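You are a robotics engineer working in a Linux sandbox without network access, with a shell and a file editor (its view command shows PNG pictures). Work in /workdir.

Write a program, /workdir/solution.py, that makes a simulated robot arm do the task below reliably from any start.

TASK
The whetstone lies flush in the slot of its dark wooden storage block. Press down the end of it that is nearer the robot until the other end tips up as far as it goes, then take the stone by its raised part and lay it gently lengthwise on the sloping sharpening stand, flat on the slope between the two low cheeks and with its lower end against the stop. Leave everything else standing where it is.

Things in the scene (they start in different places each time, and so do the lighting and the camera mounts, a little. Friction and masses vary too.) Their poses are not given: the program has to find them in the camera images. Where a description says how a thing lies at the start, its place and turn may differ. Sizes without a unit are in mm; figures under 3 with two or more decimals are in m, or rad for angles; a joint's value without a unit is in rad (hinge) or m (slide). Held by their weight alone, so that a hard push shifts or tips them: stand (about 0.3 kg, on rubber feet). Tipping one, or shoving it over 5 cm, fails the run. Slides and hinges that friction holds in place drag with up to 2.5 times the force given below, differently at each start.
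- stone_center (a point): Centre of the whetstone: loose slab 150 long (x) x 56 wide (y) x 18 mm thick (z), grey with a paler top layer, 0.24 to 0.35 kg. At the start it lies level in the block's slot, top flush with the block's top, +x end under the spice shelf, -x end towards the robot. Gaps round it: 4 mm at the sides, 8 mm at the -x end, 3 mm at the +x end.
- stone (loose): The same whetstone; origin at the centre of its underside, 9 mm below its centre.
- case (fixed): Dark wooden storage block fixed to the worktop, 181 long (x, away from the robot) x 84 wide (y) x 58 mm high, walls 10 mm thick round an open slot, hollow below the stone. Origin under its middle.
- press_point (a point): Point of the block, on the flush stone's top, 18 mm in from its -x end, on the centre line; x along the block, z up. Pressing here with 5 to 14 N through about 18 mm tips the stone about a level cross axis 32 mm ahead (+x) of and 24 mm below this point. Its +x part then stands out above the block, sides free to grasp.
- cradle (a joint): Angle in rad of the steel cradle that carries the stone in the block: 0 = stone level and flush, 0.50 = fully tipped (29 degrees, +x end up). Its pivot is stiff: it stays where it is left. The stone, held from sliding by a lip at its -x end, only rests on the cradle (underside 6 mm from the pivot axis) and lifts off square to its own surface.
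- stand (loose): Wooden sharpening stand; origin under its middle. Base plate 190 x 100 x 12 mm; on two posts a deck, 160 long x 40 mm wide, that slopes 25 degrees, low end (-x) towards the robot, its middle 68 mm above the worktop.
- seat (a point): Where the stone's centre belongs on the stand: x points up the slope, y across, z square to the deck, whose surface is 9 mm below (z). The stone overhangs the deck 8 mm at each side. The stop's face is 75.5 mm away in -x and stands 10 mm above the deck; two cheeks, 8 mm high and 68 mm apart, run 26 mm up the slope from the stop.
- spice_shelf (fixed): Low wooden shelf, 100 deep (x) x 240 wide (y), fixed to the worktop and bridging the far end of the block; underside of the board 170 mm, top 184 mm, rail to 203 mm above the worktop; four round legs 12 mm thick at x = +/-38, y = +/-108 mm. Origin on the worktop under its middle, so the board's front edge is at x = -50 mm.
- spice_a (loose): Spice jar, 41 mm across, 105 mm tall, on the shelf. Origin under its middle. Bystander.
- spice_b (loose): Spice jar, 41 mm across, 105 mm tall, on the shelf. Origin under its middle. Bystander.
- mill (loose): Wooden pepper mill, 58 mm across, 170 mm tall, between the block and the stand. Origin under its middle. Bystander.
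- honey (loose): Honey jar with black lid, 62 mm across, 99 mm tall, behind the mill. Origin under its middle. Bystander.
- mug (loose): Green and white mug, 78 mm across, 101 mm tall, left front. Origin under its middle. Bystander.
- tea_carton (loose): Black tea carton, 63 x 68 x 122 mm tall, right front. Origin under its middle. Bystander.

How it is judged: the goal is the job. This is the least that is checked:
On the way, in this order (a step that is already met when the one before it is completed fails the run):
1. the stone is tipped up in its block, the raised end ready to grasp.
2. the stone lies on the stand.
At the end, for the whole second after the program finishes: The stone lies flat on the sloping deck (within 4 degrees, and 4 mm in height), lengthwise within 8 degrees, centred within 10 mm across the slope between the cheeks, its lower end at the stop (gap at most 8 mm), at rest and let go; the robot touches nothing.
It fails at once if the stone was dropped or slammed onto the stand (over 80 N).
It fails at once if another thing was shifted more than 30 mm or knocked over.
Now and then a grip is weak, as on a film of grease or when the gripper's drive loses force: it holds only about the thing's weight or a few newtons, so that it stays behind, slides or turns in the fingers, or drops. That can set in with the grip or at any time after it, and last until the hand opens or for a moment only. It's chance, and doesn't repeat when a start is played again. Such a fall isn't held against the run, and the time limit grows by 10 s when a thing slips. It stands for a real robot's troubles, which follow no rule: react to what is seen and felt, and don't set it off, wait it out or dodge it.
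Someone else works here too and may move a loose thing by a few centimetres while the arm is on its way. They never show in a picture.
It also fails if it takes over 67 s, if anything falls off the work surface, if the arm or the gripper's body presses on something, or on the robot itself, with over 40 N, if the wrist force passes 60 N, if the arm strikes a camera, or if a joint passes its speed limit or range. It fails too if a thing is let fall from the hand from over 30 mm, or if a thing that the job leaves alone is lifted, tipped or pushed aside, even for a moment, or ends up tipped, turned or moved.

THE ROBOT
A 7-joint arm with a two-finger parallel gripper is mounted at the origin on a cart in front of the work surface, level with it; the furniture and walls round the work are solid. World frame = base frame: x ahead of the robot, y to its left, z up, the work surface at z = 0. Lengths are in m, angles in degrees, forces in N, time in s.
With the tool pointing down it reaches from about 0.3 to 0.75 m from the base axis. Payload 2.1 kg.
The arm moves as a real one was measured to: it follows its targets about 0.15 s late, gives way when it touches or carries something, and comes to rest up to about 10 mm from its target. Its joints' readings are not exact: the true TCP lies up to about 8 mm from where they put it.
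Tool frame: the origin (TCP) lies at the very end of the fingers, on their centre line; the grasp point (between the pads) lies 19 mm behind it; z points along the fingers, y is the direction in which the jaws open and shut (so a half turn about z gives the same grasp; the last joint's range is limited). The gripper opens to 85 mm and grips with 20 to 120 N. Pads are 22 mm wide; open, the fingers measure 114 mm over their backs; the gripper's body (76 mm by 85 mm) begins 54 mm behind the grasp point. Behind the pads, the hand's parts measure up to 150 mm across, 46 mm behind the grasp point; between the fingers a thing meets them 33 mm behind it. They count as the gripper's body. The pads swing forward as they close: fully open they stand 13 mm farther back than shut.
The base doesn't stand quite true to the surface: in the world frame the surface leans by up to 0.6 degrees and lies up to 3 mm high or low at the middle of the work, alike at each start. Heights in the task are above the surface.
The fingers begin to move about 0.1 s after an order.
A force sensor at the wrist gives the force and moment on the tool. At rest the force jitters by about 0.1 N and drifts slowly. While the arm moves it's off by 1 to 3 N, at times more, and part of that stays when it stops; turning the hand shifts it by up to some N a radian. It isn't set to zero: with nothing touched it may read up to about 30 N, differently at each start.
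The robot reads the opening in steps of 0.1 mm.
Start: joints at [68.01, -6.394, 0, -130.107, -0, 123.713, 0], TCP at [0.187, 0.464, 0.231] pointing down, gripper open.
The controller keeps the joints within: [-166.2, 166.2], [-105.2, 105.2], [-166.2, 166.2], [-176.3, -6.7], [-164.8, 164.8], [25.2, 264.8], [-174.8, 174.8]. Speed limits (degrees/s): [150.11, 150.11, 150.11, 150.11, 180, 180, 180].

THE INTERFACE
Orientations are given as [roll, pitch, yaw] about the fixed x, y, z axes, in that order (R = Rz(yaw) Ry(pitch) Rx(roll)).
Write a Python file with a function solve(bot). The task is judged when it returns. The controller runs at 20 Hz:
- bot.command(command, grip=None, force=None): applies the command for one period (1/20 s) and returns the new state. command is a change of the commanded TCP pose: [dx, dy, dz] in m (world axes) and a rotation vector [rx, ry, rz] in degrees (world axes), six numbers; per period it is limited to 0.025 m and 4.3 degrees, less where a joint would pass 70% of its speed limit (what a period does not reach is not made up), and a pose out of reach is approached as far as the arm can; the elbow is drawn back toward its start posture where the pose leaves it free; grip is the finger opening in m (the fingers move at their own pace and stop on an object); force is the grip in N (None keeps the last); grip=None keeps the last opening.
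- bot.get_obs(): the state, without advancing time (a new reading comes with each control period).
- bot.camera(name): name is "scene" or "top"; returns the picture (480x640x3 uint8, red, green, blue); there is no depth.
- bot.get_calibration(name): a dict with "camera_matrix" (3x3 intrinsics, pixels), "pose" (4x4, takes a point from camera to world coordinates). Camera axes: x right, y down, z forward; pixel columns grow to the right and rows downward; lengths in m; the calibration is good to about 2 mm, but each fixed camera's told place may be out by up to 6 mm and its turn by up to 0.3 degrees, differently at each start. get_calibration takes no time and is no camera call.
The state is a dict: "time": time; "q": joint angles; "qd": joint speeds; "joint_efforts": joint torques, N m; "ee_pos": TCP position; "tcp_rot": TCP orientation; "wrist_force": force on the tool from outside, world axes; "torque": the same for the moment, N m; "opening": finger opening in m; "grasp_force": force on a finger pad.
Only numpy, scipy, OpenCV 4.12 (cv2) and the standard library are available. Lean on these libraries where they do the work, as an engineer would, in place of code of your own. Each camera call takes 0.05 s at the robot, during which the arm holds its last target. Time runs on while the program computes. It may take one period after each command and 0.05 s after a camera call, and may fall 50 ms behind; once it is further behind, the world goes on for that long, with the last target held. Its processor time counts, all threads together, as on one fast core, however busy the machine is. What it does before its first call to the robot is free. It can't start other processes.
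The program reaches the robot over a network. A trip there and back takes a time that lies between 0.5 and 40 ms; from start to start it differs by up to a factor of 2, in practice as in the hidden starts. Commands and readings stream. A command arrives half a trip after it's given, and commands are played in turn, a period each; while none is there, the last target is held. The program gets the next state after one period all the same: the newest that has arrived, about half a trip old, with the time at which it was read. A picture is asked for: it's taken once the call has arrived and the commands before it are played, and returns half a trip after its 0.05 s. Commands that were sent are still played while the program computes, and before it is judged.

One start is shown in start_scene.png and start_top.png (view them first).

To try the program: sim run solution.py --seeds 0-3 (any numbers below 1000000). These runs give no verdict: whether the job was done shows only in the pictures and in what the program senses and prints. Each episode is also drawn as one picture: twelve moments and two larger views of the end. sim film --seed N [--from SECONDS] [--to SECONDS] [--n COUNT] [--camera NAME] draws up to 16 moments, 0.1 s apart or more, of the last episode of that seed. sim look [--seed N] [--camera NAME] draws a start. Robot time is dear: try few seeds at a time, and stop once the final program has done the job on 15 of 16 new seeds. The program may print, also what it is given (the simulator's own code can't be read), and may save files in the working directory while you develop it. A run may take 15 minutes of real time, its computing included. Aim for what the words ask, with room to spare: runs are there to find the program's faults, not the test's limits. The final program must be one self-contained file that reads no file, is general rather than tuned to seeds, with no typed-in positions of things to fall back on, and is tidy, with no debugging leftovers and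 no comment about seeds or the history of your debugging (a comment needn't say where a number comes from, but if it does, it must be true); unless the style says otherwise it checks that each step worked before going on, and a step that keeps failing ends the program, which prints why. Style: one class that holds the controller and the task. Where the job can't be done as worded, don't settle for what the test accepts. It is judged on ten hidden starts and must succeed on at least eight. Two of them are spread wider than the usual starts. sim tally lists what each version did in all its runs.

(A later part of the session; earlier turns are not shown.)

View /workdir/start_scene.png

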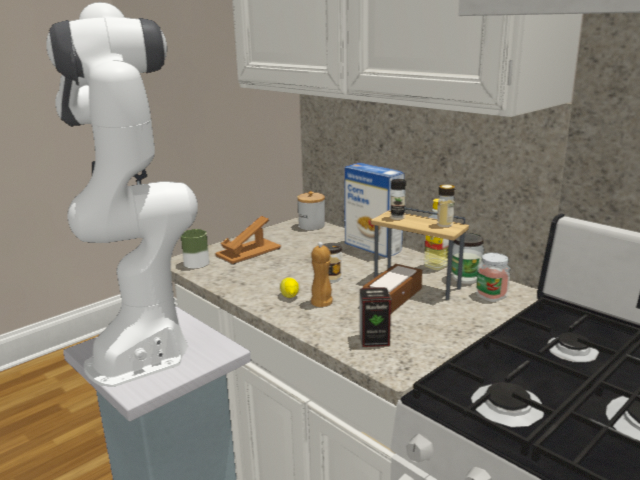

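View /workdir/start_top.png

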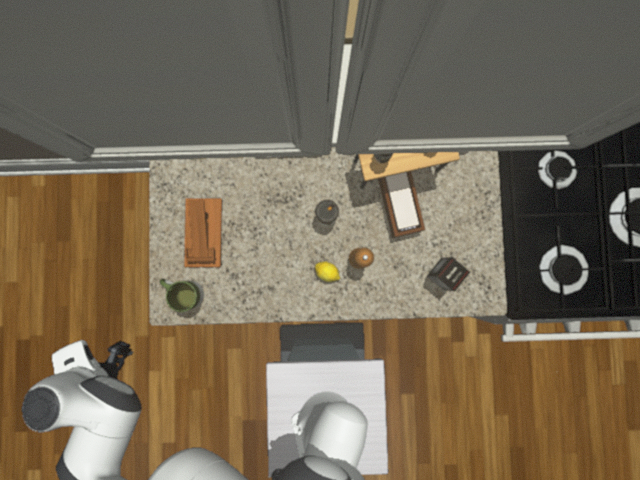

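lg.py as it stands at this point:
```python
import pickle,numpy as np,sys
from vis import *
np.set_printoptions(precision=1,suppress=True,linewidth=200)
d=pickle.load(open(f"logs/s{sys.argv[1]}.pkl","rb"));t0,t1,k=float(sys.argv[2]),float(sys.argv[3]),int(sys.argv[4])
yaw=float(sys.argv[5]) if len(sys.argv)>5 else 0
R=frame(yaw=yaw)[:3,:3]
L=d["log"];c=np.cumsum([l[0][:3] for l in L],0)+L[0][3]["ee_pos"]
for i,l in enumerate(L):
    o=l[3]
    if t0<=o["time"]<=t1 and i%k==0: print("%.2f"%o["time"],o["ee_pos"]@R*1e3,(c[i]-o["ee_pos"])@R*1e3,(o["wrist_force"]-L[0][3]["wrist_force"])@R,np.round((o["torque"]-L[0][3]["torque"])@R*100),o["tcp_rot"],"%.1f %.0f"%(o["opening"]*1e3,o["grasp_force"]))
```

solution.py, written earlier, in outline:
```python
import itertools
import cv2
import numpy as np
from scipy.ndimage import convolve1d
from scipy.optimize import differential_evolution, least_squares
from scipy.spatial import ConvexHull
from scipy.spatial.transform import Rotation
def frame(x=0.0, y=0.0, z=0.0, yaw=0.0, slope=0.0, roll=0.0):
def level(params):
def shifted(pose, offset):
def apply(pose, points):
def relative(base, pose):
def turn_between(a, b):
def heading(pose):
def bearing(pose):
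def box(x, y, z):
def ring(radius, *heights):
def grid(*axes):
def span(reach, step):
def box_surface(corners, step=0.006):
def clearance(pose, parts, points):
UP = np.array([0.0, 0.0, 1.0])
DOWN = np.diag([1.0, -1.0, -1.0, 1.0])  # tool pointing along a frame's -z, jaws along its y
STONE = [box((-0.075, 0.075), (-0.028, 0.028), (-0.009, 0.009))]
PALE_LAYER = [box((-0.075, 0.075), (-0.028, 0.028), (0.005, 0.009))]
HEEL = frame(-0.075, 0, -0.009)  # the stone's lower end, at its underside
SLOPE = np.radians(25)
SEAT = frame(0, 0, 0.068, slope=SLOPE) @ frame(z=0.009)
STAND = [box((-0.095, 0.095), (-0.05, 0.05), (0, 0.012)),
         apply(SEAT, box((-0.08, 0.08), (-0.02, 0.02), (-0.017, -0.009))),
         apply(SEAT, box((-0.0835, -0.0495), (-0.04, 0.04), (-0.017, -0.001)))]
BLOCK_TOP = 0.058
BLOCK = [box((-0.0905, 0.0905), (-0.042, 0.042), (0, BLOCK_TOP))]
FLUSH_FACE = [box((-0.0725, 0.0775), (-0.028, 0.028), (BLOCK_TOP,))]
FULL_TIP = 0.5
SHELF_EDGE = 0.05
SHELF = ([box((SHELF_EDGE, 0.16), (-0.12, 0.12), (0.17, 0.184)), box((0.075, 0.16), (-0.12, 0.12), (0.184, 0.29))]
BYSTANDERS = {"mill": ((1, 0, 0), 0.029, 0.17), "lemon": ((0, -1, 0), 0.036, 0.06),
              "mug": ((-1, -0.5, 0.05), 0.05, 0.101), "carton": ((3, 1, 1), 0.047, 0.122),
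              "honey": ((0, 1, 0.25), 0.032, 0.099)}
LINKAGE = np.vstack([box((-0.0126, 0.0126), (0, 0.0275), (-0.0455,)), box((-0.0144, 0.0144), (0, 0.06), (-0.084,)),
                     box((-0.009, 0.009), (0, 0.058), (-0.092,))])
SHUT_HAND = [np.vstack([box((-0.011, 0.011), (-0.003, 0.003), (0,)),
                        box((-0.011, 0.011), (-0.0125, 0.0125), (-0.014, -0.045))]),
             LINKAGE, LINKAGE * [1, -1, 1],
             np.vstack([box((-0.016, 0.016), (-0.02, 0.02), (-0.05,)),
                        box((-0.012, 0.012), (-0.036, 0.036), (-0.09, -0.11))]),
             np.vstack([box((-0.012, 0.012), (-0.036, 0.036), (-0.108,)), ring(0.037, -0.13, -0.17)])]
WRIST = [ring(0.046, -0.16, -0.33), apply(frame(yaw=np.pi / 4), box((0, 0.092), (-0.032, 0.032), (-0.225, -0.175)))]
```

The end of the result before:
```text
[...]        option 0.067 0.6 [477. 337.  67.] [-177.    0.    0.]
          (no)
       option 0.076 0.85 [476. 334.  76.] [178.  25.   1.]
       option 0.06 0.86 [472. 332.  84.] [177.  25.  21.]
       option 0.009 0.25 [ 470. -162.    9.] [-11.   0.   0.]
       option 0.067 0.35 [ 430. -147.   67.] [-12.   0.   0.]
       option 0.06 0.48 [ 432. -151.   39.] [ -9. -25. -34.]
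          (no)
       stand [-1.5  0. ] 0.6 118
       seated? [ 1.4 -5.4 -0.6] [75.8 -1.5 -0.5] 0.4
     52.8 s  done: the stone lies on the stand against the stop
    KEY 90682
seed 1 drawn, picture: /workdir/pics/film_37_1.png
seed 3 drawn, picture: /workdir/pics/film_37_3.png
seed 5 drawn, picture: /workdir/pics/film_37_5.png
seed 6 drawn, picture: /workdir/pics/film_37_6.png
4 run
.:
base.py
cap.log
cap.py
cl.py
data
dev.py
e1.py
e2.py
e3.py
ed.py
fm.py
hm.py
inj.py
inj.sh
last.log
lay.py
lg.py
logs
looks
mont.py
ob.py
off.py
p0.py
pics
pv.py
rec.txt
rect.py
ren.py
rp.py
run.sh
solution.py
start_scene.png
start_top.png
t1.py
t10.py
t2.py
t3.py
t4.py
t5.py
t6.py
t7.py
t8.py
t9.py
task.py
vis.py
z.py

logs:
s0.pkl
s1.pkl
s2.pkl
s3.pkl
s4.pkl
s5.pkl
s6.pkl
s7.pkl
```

```bash
cd /workdir && sed -n 760,784p solution.py; head -50 last.log; cat rp.py; python3 lg.py 1 41 48 4
```

View /workdir/pics/film_37_1.png

View /workdir/start_scene.png

View /workdir/start_top.png

```text
                reach = [0.025, 0.012, 0.05, 0.35, 0.9, 0.6] if leaning else [0.025, 0.012, 0, 0.2, 0, 0]
                evidence, pose = search_stone(sights, base, reach, ray / ray[2])
                print("   option", plane[2, 3].round(3), round(evidence, 2), np.round(pose[:3, 3] * 1e3), np.round(Rotation.from_matrix(pose[:3, :3]).as_euler("ZYX", degrees=True)))  #DBG
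                if min(clearance(pose, STONE, solid), apply(pose, STONE[0])[:, 2].min()) > -0.006:
                    options.append((evidence - 0.1 * leaning, pose, leaning))
                else: print("      (no)")  #DBG
        evidence, pose, leaning = max(options, key=lambda option: option[0])
        if evidence < 0.45:
            raise RuntimeError("the stone is nowhere to be seen")
        loose = 1 if leaning else 0.1
        sigma = [0.004, 0.004, 0.004 * loose, 0.04, 0.05 * loose, 0.05 * loose]
        return fit_edges(self.stone_cues(views, self.hand_solids()), lambda p: pose @ frame(*p), np.zeros(6), sigma, (2, 1.5))[0]

    # ---------------------------------------------------------- the steps

    def tip_stone(self, views, flush):
        """Press the stone's near end down to the cradle's stop; returns the stone's pose."""
        things = self.obstacles(views, self.block @ cradled(0))
        things = things[things[:, 2] > BLOCK_TOP + 0.001]
        self.sight_hand(self.block @ frame(x=-0.01))
        ray = self.state["ee_pos"] - self.cameras["top"]["pose"][:3, 3]

        def at(x, z, roll):
            return self.block @ frame(x, 0, z, roll=roll) @ DOWN

seed 1: stopped at 47.75 s: the arm or the gripper's body pressed on something with over 40 N (arm wrist2 on upper_l0_c9) (47.75 s, 3.62 s of it while the program computed)
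  peaks (forces smoothed over 0.04 s; joint_speed as a share of its limit): {'wrist_N': 25.69, 'joint_speed': 0.67}
  printed:
       hand [-9.   4.  -4.3] 0.7
       roll 6.000000000000001
       touch z -3.3
       press [-68.4   0.7  38.2] 14.3 [ 0.4 -1.8 24.6]
       cradle 22 22 20 19 19 19 18 16 17 21 28 36 46 52 54 55 55 56 55
     11.2 s  pressed; the stone is tipped by 30 degrees
       felt 28.6
       grasp room 0.009588658386092588
     17.8 s  holding the stone
       [injection 17.3-18.0]
     19.2 s  the stone slipped out of the fingers
       in cradle 0.66 [ 4. -2.  0.]
       option 0.009 0.5 [456. 334.   9.] [-165.    0.    0.]
       option 0.067 0.81 [454. 320.  67.] [-163.    0.    0.]
       option 0.06 0.83 [454. 320.  66.] [-165.   10.   18.]
       stand [ 0.1 -0.2] 0.5 194
       seated? [-51.3 552.   48.5] [  2.2 599.6 -11.6] 25.0
     21.8 s  the stone is not in its seat yet
       grasp room 0.0035610545041015323
     29.1 s  holding the stone
       held [-2.8  4.4 11. ] 0.1 0.57 0.64 [ 8.  4. -4.] 12.0 81 0.49
       stand [-0.7 -1. ] -0.2 133
     37.4 s  the stone slipped out of the fingers
       in cradle 0.28 [-15.   4.   0.]
       option 0.009 0.71 [ 559. -154.    9.] [-178.    0.    0.]
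       option 0.067 0.45 [ 551. -145.   67.] [-178.    0.    0.]
       option 0.06 0.8 [ 558. -154.   17.] [-178.   -1.   21.]
       option 0.009 0.25 [457. 338.   9.] [-163.    0.    0.]
       option 0.067 0.36 [460. 312.  67.] [-162.    0.    0.]
       option 0.06 0.51 [457. 330.  48.] [-160.    2.   32.]
       stand [0.6 1.5] -0.1 169
       seated? [ 30.8 100.8 -53.7] [  90.9  113.1 -116.8] 25.0
     41.4 s  the stone is not in its seat yet
       grasp room 0.009386688295704035
       hand [-11.1   8.6  -3.3] 0.73
    workdir/dev.py", line 511, in move
        self.step(goal, servo)
        ~~~~~~~~~^^^^^^^^^^^^^
      File "/workdir/dev.py", line 467, in step
        self.state = self.bot.command(np.r_[travel, np.degrees(turn)], grip=self.opening, force=self.squeeze)
                     ~~~~~~~~~~~~~~~~^^^^^^^^^^^^^^^^^^^^^^^^^^^^^^^^^^^^^^^^^^^^^^^^^^^^^^^^^^^^^^^^^^^^^^^^
      File "/workdir/dev.py", line 1079, in command
        o=s.b.command(c,grip=grip,force=force); s.log.append((np.array(c),grip,force,o)); return o
    Over: ended
    
    KEY 41092
seed 3: ran (60.1 s, 3.52 s of it while the program computed)
import pickle,cv2,numpy as np,importlib,sys
np.set_printoptions(precision=1,suppress=True,linewidth=160)
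class RB:
    def __init__(s,d): s.d=d;s.i=0
    def get_calibration(s,n): return s.d["cal"][n]
    def get_obs(s): return s.d["pics"][2*s.i+1][1]
    def camera(s,n): return [p for p in s.d["pics"][2*s.i:2*s.i+2] if p[0]==n][0][2]
def load(M,f,i):
    d=pickle.load(open(f"logs/{f}.pkl","rb")) if isinstance(f,str) else f
    b=RB(d);t=M.Task(b);first=t.look();b.i=i;t.__dict__.update(d["notes"][i]);t.first=first;return t,t.look(),b
def times(f): return [p[1]["time"] for p in pickle.load(open(f"logs/{f}.pkl","rb"))["pics"][1::2]]
def tile(M,t,b,n,c,objs,r=45,size=400):
    cal=t.cameras[n];im=b.camera(n);c=M.project(cal,c).astype(int);x0,y0=np.clip(c-r,0,[640-2*r,480-2*r]);k=size/(2*r)
    a=cv2.resize(im[y0:y0+2*r,x0:x0+2*r],(size,size),interpolation=cv2.INTER_CUBIC)
    for T,parts,col in objs:
        P,N=M.outline(cal,T,parts,np.zeros((480,640),np.uint8))
        for u in (M.project(cal,M.apply(T,P))-[x0,y0]+.5)*k-.5: cv2.circle(a,tuple(np.round(u).astype(int)),1,col,-1)
    return a
def save(rows,f="z"):
    w=max(len(r) for r in rows)
    cv2.imwrite(f"pics/{f}.png",np.vstack([np.hstack(r+[r[0]*0]*(w-len(r))) for r in rows])[...,::-1])
41.12 [ 269.  -279.1  298.4] [-4.8  1.7 -3.8] [-1.7  0.4  0.2] [18. 18. -2.] [179.6  -7.9 -17.7] 73.9 0
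42.43 [ 263.9 -277.7  298.8] [ 1.2  0.1 -4.8] [-2.1  0.2  0.1] [21. 15. -2.] [178.9  -7.5 -18.5] 73.9 0
42.63 [ 264.3 -276.4  298.3] [  4.2  -2.  -11.3] [-2.2  0.1  0.4] [19. 14. -2.] [179.2  -7.6 -18.3] 56.3 0
42.83 [ 264.5 -274.5  290.6] [  9.2  -3.4 -21. ] [-2.   0.2  0.4] [16. 16. -3.] [179.9  -7.3 -17.8] 25.8 0
43.03 [ 271.8 -272.5  271.6] [ 22.4   1.4 -16.2] [-2.1 -0.8  0.3] [15. 23. -3.] [179.9  -7.7 -17.8] 0.1 0
43.23 [ 295.8 -264.3  258.3] [36.7  6.8 -5.1] [-3.2  0.2 -0.9] [21. 26. -3.] [179.4 -10.2 -16.9] 0.0 0
43.43 [ 332.9 -252.3  257.8] [42.6 10.4 -3.3] [-3.2 -0.5  0. ] [23. 32. -4.] [178.9 -14.4 -16. ] 0.0 0
43.63 [ 375.7 -235.9  260. ] [42.9  9.5 -4.1] [-1.8  0.1  0.4] [29. 40. -3.] [178.9 -19.1 -15.3] 0.0 0
43.83 [ 417.3 -219.4  259.8] [44.4  8.6 -2.7] [-2.   0.9 -0.8] [32. 50. -2.] [179.1 -23.7 -14.8] 0.0 0
44.03 [ 458.4 -203.2  260.8] [46.5  7.8 -2.2] [-2.6  1.  -0.1] [36. 60. -2.] [179.2 -28.4 -14.3] 0.0 0
44.23 [ 500.7 -187.6  262.8] [47.2  7.4 -3. ] [-3.3  0.2 -0.3] [37. 67. -3.] [179.3 -32.8 -13.8] 0.0 0
44.43 [ 542.7 -172.3  263.1] [43.   4.2 -6.3] [-2.   0.4 -0.5] [39. 73. -2.] [179.4 -37.1 -13.2] 0.0 0
44.63 [ 578.6 -161.   257.3] [ 31.2  -3.4 -12.5] [-1.8  1.1  0.4] [42. 76.  0.] [179.9 -40.3 -13.4] 0.0 0
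44.83 [ 600.3 -160.   245. ] [ 20.7  -5.8 -11. ] [-1.6 -0.  -1.6] [43. 83. -2.] [-178.4  -41.8  -15.5] 0.0 0
45.03 [ 610.5 -161.8  240.9] [ 16.   -3.7 -10.8] [-2.4  0.2 -1.3] [41. 84. -2.] [-178.4  -42.5  -15.3] 0.0 0
45.23 [ 616.1 -161.4  237. ] [ 13.1  -4.  -11.5] [-2.8  0.1 -0.9] [41. 85. -1.] [-179.4  -42.4  -14. ] 0.0 0
45.43 [ 619.2 -161.7  232.8] [10.3 -3.6 -9.1] [-2.8  0.2 -0.4] [42. 84. -2.] [179.5 -42.1 -13.1] 0.0 0
45.63 [ 621.4 -162.6  231.4] [ 6.9 -2.2 -8. ] [-2.3  0.2 -0.8] [42. 83. -2.] [179.3 -42.  -13.3] 0.0 0
45.83 [ 621.6 -162.3  231.1] [ 4.6 -1.9 -7.6] [-2.6 -0.  -0.7] [42. 83. -3.] [179.5 -42.  -13.8] 0.0 0
46.03 [ 620.7 -161.7  229.7] [ 3.7 -2.2 -5.6] [-2.5  0.4 -0.6] [44. 83. -1.] [179.5 -42.  -14.1] 0.0 0
46.36 [ 620.3 -163.2  228.5] [ 2.7 -0.2 -3. ] [-2.5  0.4 -0.7] [43. 83. -2.] [179.7 -42.1 -14.2] 0.0 0
46.56 [ 620.9 -163.5  229.4] [ 0.7  1.3 -2.2] [-2.9  0.6 -0.7] [45. 85. -0.] [179.5 -42.1 -14. ] 18.4 0
46.76 [ 623.5 -165.4  234.9] [-3.   4.1 -7.3] [-2.4 -0.1 -0.5] [41. 78. -2.] [178.4 -42.  -12.6] 48.1 0
46.96 [ 619.1 -162.8  233.6] [ 1.   1.8 -6. ] [-3.5  0.9 -0.7] [38. 81. -3.] [178.4 -37.6 -11. ] 76.7 0
47.16 [ 618.3 -158.2  237.2] [ 1.7 -2.6 -9.4] [-2.2  0.5 -0.8] [33. 66. -2.] [179.  -31.3  -9.4] 82.1 0
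47.36 [ 613.1 -157.   242.3] [  6.8  -3.8 -14.6] [-2.6 -0.1  0.7] [25. 54. -4.] [179.4 -24.4  -7.5] 82.1 0
47.56 [ 611.1 -156.2  243.1] [  9.1  -4.7 -15.7] [-1.3  0.   0. ] [18. 42. -3.] [179.5 -17.7  -5. ] 82.1 0
```

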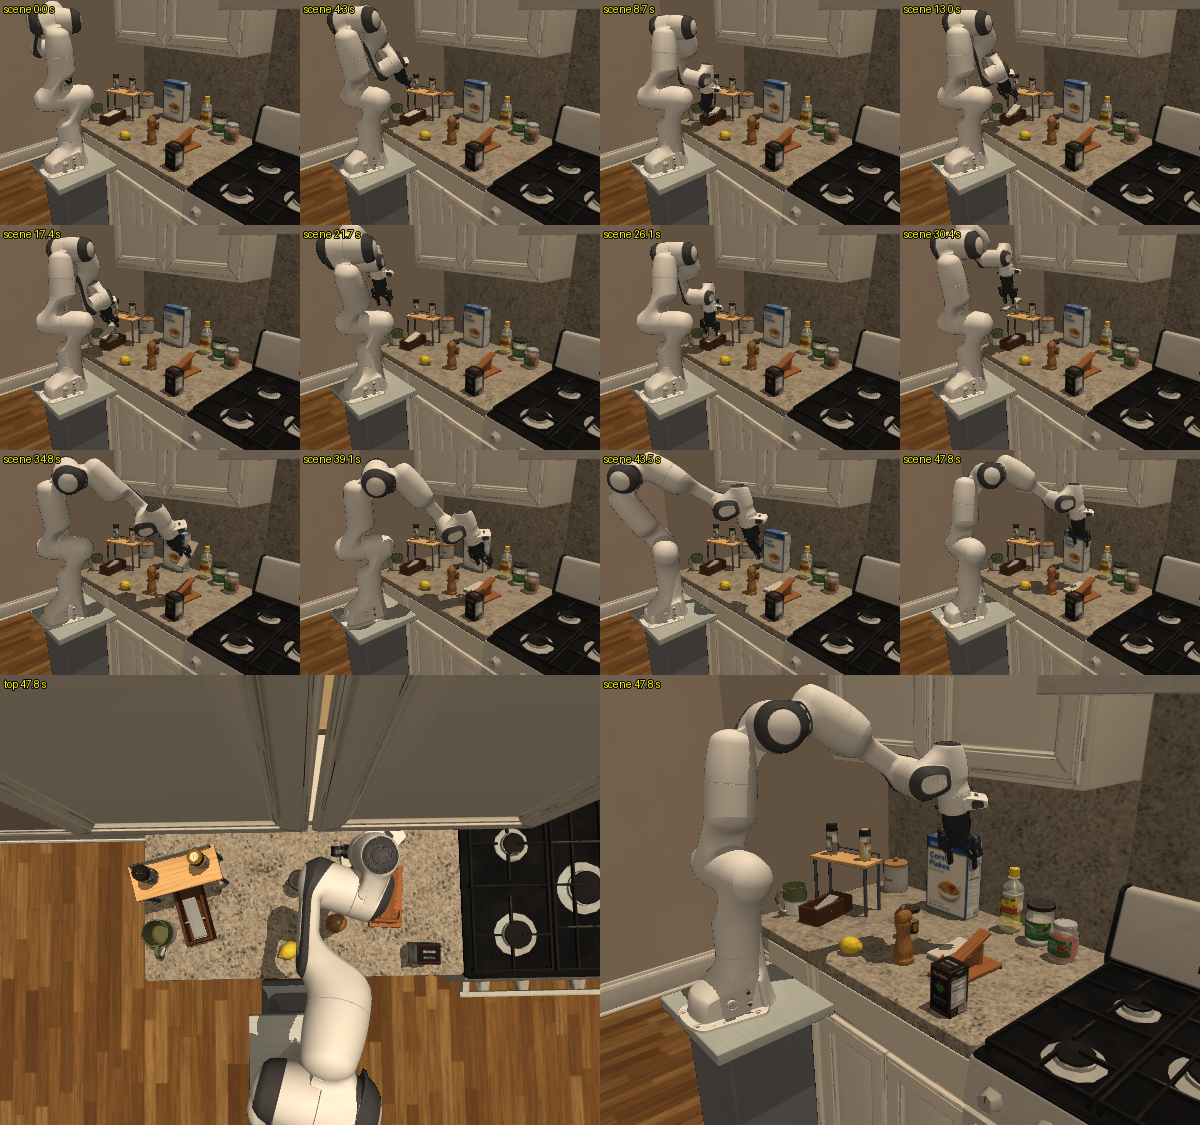

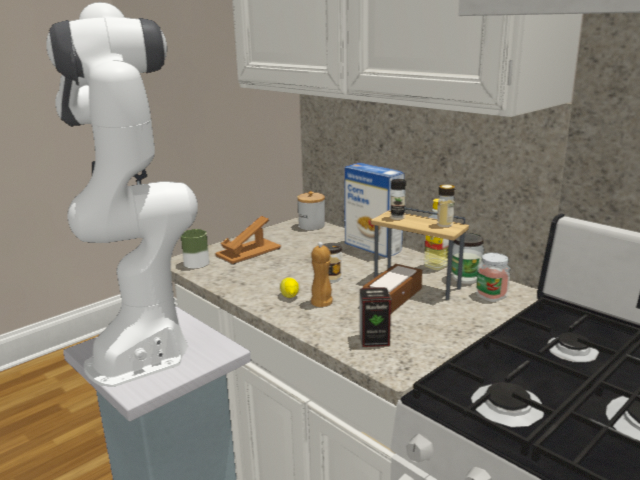

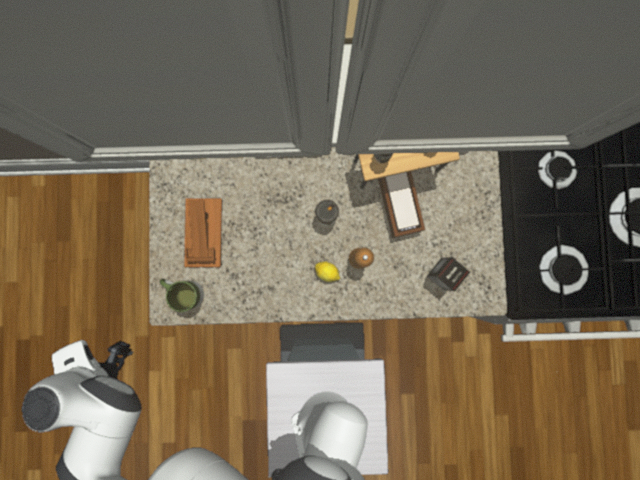

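```bash
cd /workdir && cat > cab.py <<'E'
from rp import *
import solution as M
np.set_printoptions(precision=3)
for f in range(8):
    d=pickle.load(open(f"logs/s{f}.pkl","rb"));c=d["cal"]
    print(f,c["top"]["pose"][:3,3],c["scene"]["pose"][:3,3])
    L=[l[3] for l in d["log"]];best=(0,)
    for o in L:
        T=M.frame(*o["ee_pos"]);T[:3,:3]=M.Rotation.from_euler("xyz",o["tcp_rot"],degrees=True).as_matrix()
        P=np.vstack(M.arm_solids(o["q"])+[M.apply(T,p) for p in M.hand_parts(o["opening"])])
        P=P[P[:,2]>.44]
        k=P[:,0].argmax()
        if P[k,0]>best[0]:best=(P[k,0],P[k],o["time"])
    print("   max x above .44",best)
    if f==1:
        o=L[-1];print([ (s[s[:,0].argmax()]) for s in M.arm_solids(o["q"])])
    ims={n:[p for p in d["pics"] if p[0]==n][0][2] for n in c}
    # search the edge (x,z)
    y=np.linspace(-.35,.35,60);res=[]
    G={n:cv2.GaussianBlur(ims[n].astype(np.float32).mean(2),(3,3),0) for n in c}
    if f in(0,1):
        rows=[]
        for n in c:
            im=ims[n].copy()
            for x,z,col in((.63,.46,(255,0,0)),(.65,.46,(0,255,0)),(.63,.5,(0,0,255))):
                for u in M.project(c[n],np.c_[y*0+x,y,y*0+z]): cv2.circle(im,tuple(u.round().astype(int)),1,col,-1)
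            rows.append(im)
        cv2.imwrite(f"pics/z{f}.png",np.hstack(rows)[...,::-1])
E
python3 cab.py
```

View /workdir/pics/z1.png

```text
0 [0.41  0.014 1.439] [-0.512 -1.129  0.679]
   max x above .44 (np.float64(0.5159171360232108), array([0.516, 0.224, 0.442]), 45.6583)
1 [0.409 0.004 1.435] [-0.495 -1.11   0.682]
   max x above .44 (np.float64(0.6458072808502372), array([ 0.646, -0.198,  0.48 ]), 47.7083)
[array([0.19 , 0.052, 0.628]), array([ 0.301, -0.071,  0.648]), array([ 0.543, -0.044,  0.507]), array([ 0.602, -0.166,  0.496])]
2 [ 0.396 -0.004  1.464] [-0.516 -1.129  0.688]
   max x above .44 (np.float64(0.5432332185168102), array([0.543, 0.336, 0.456]), 45.05)
3 [ 0.411 -0.005  1.458] [-0.507 -1.117  0.692]
   max x above .44 (np.float64(0.6070615540927029), array([ 0.607, -0.258,  0.447]), 30.775)
4 [0.412 0.002 1.431] [-0.5   -1.107  0.704]
   max x above .44 (np.float64(0.6194910086454674), array([0.619, 0.137, 0.441]), 28.925)
5 [0.386 0.002 1.461] [-0.505 -1.101  0.681]
   max x above .44 (np.float64(0.576974211097109), array([ 0.577, -0.327,  0.447]), 31.3583)
6 [ 0.394 -0.017  1.462] [-0.494 -1.101  0.705]
   max x above .44 (np.float64(0.5506376856791031), array([0.551, 0.036, 0.446]), 36.4833)
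7 [0.411 0.013 1.432] [-0.525 -1.122  0.676]
   max x above .44 (np.float64(0.4992866003104957), array([ 0.499, -0.11 ,  0.441]), 23.8417)
```

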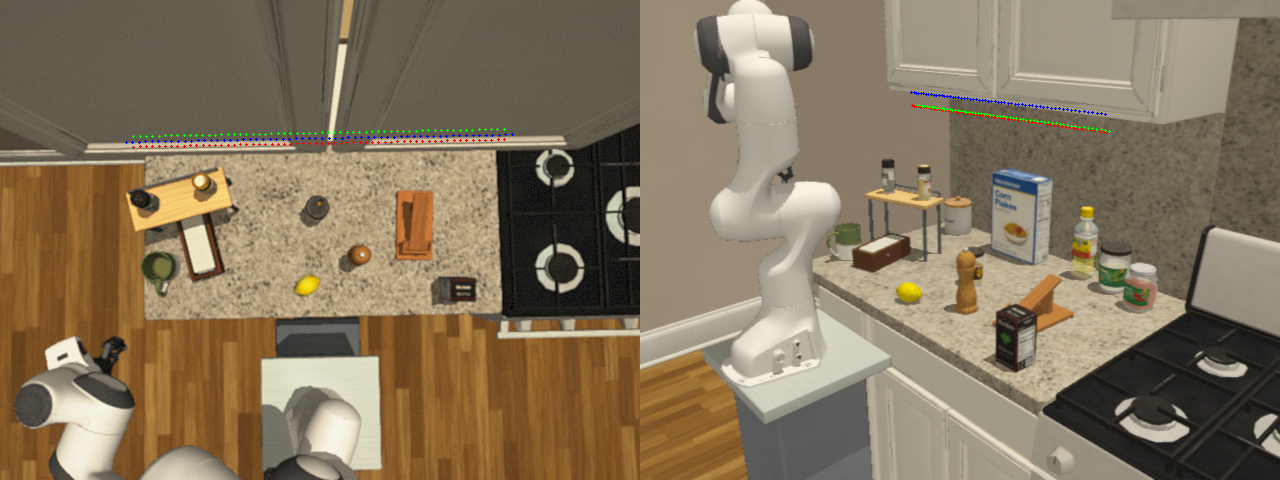

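```bash
cd /workdir && cat > cab.py <<'E'
from rp import *
import solution as M
np.set_printoptions(precision=3)
rows=[]
for f in range(8):
    d=pickle.load(open(f"logs/s{f}.pkl","rb"));c=d["cal"]
    ims={n:[p for p in d["pics"] if p[0]==n][0][2] for n in c}
    y=np.linspace(-.35,-.05,60)
    G={n:ims[n].astype(np.float32).mean(2) for n in c}
    # top: bright worktop below, grey door above
    xs=np.arange(.57,.66,.001)
    pr=np.array([M.sample(G["top"],M.project(c["top"],np.c_[y*0+x,np.linspace(0,.25,60),y*0+.5])[None]).mean() for x in xs])
    x=xs[np.argmin(pr[2:]-pr[:-2] if 1 else 0)+1] if 0 else xs[:45][np.argmin(np.gradient(pr)[:45])]
    zs=np.arange(.46,.54,.001)
    pz=np.array([M.sample(G["scene"],M.project(c["scene"],np.c_[y*0+x,y,y*0+z])[None]).mean() for z in zs])
    z=zs[np.argmax(np.gradient(pz)[:50])]
    L=[l[3] for l in d["log"]];P=np.vstack([M.box_surface(M.box((.612,.7),(-.5,.5),(.495,.75)),.012)]);best=[]
    for o in L[::3]:
        T=M.frame(*o["ee_pos"]);T[:3,:3]=M.Rotation.from_euler("xyz",o["tcp_rot"],degrees=True).as_matrix()
        S=np.vstack(M.arm_solids(o["q"])+[M.apply(T,p) for p in M.hand_parts(o["opening"])])
        dd=np.hypot(np.maximum(.612-S[:,0],0),np.maximum(.495-S[:,2],0)).min();best.append((dd,o["time"]))
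    print(f,"edge",x.round(3),z.round(3),"closest",np.array(min(best)),"block",d["notes"][-1]["block"][:2,3],"stand",d["notes"][-1]["stand"][:2,3])
E
python3 cab.py; cat ob.py; ls looks | wc -l
```

```text
0 edge 0.612 0.5 closest [ 0.108 35.833] block [ 0.452 -0.182] stand [0.497 0.262]
1 edge 0.604 0.499 closest [ 0.01  47.458] block [0.458 0.322] stand [ 0.501 -0.259]
2 edge 0.613 0.498 closest [ 0.073 45.6  ] block [ 0.468 -0.231] stand [0.505 0.335]
3 edge 0.608 0.495 closest [ 0.021 30.975] block [0.448 0.188] stand [ 0.5   -0.192]
4 edge 0.603 0.498 closest [ 0.017 28.925] block [ 0.57  -0.202] stand [0.575 0.186]
5 edge 0.607 0.496 closest [ 0.047 31.558] block [0.472 0.275] stand [ 0.477 -0.246]
6 edge 0.608 0.502 closest [ 0.063 36.683] block [ 0.472 -0.153] stand [0.481 0.337]
7 edge 0.607 0.495 closest [ 0.125 23.792] block [0.457 0.302] stand [ 0.461 -0.21 ]
from solution import *
import pickle,glob,time
d=pickle.load(open("data/s0.pkl","rb"))
class B:
    def __init__(s,im): s.im=im
    def get_calibration(s,n): return d[n+"_cal"]
    def get_obs(s): return d["obs"]
    def camera(s,n): return s.im if n=="top" else d[n][0]
out=[];Task.register_scene_camera=lambda s,v:0
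for f in sorted(glob.glob("looks/t*.png")):
    im=cv2.imread(f)[...,::-1].copy();t=Task(B(im));t.survey();cal=t.cameras["top"]
    o=im.copy();o[t.worktop==0]//=3
    for (x,y,r,h),c in zip(t.find_bystanders(t.first,t.block@cradled(0)),[(255,0,0),(255,0,255),(0,255,0),(0,0,255),(0,255,255)]):
        cv2.polylines(o,[cv2.convexHull(project(cal,ring(r,0,h)+[x,y,0]).astype(np.int32))],True,c,2)
    out.append(cv2.resize(o[130:350,130:530],(266,146),interpolation=cv2.INTER_AREA))
cv2.imwrite("pics/z2.png",np.vstack([np.hstack(out[i:i+6]) for i in range(0,60,6)])[...,::-1])
60
```

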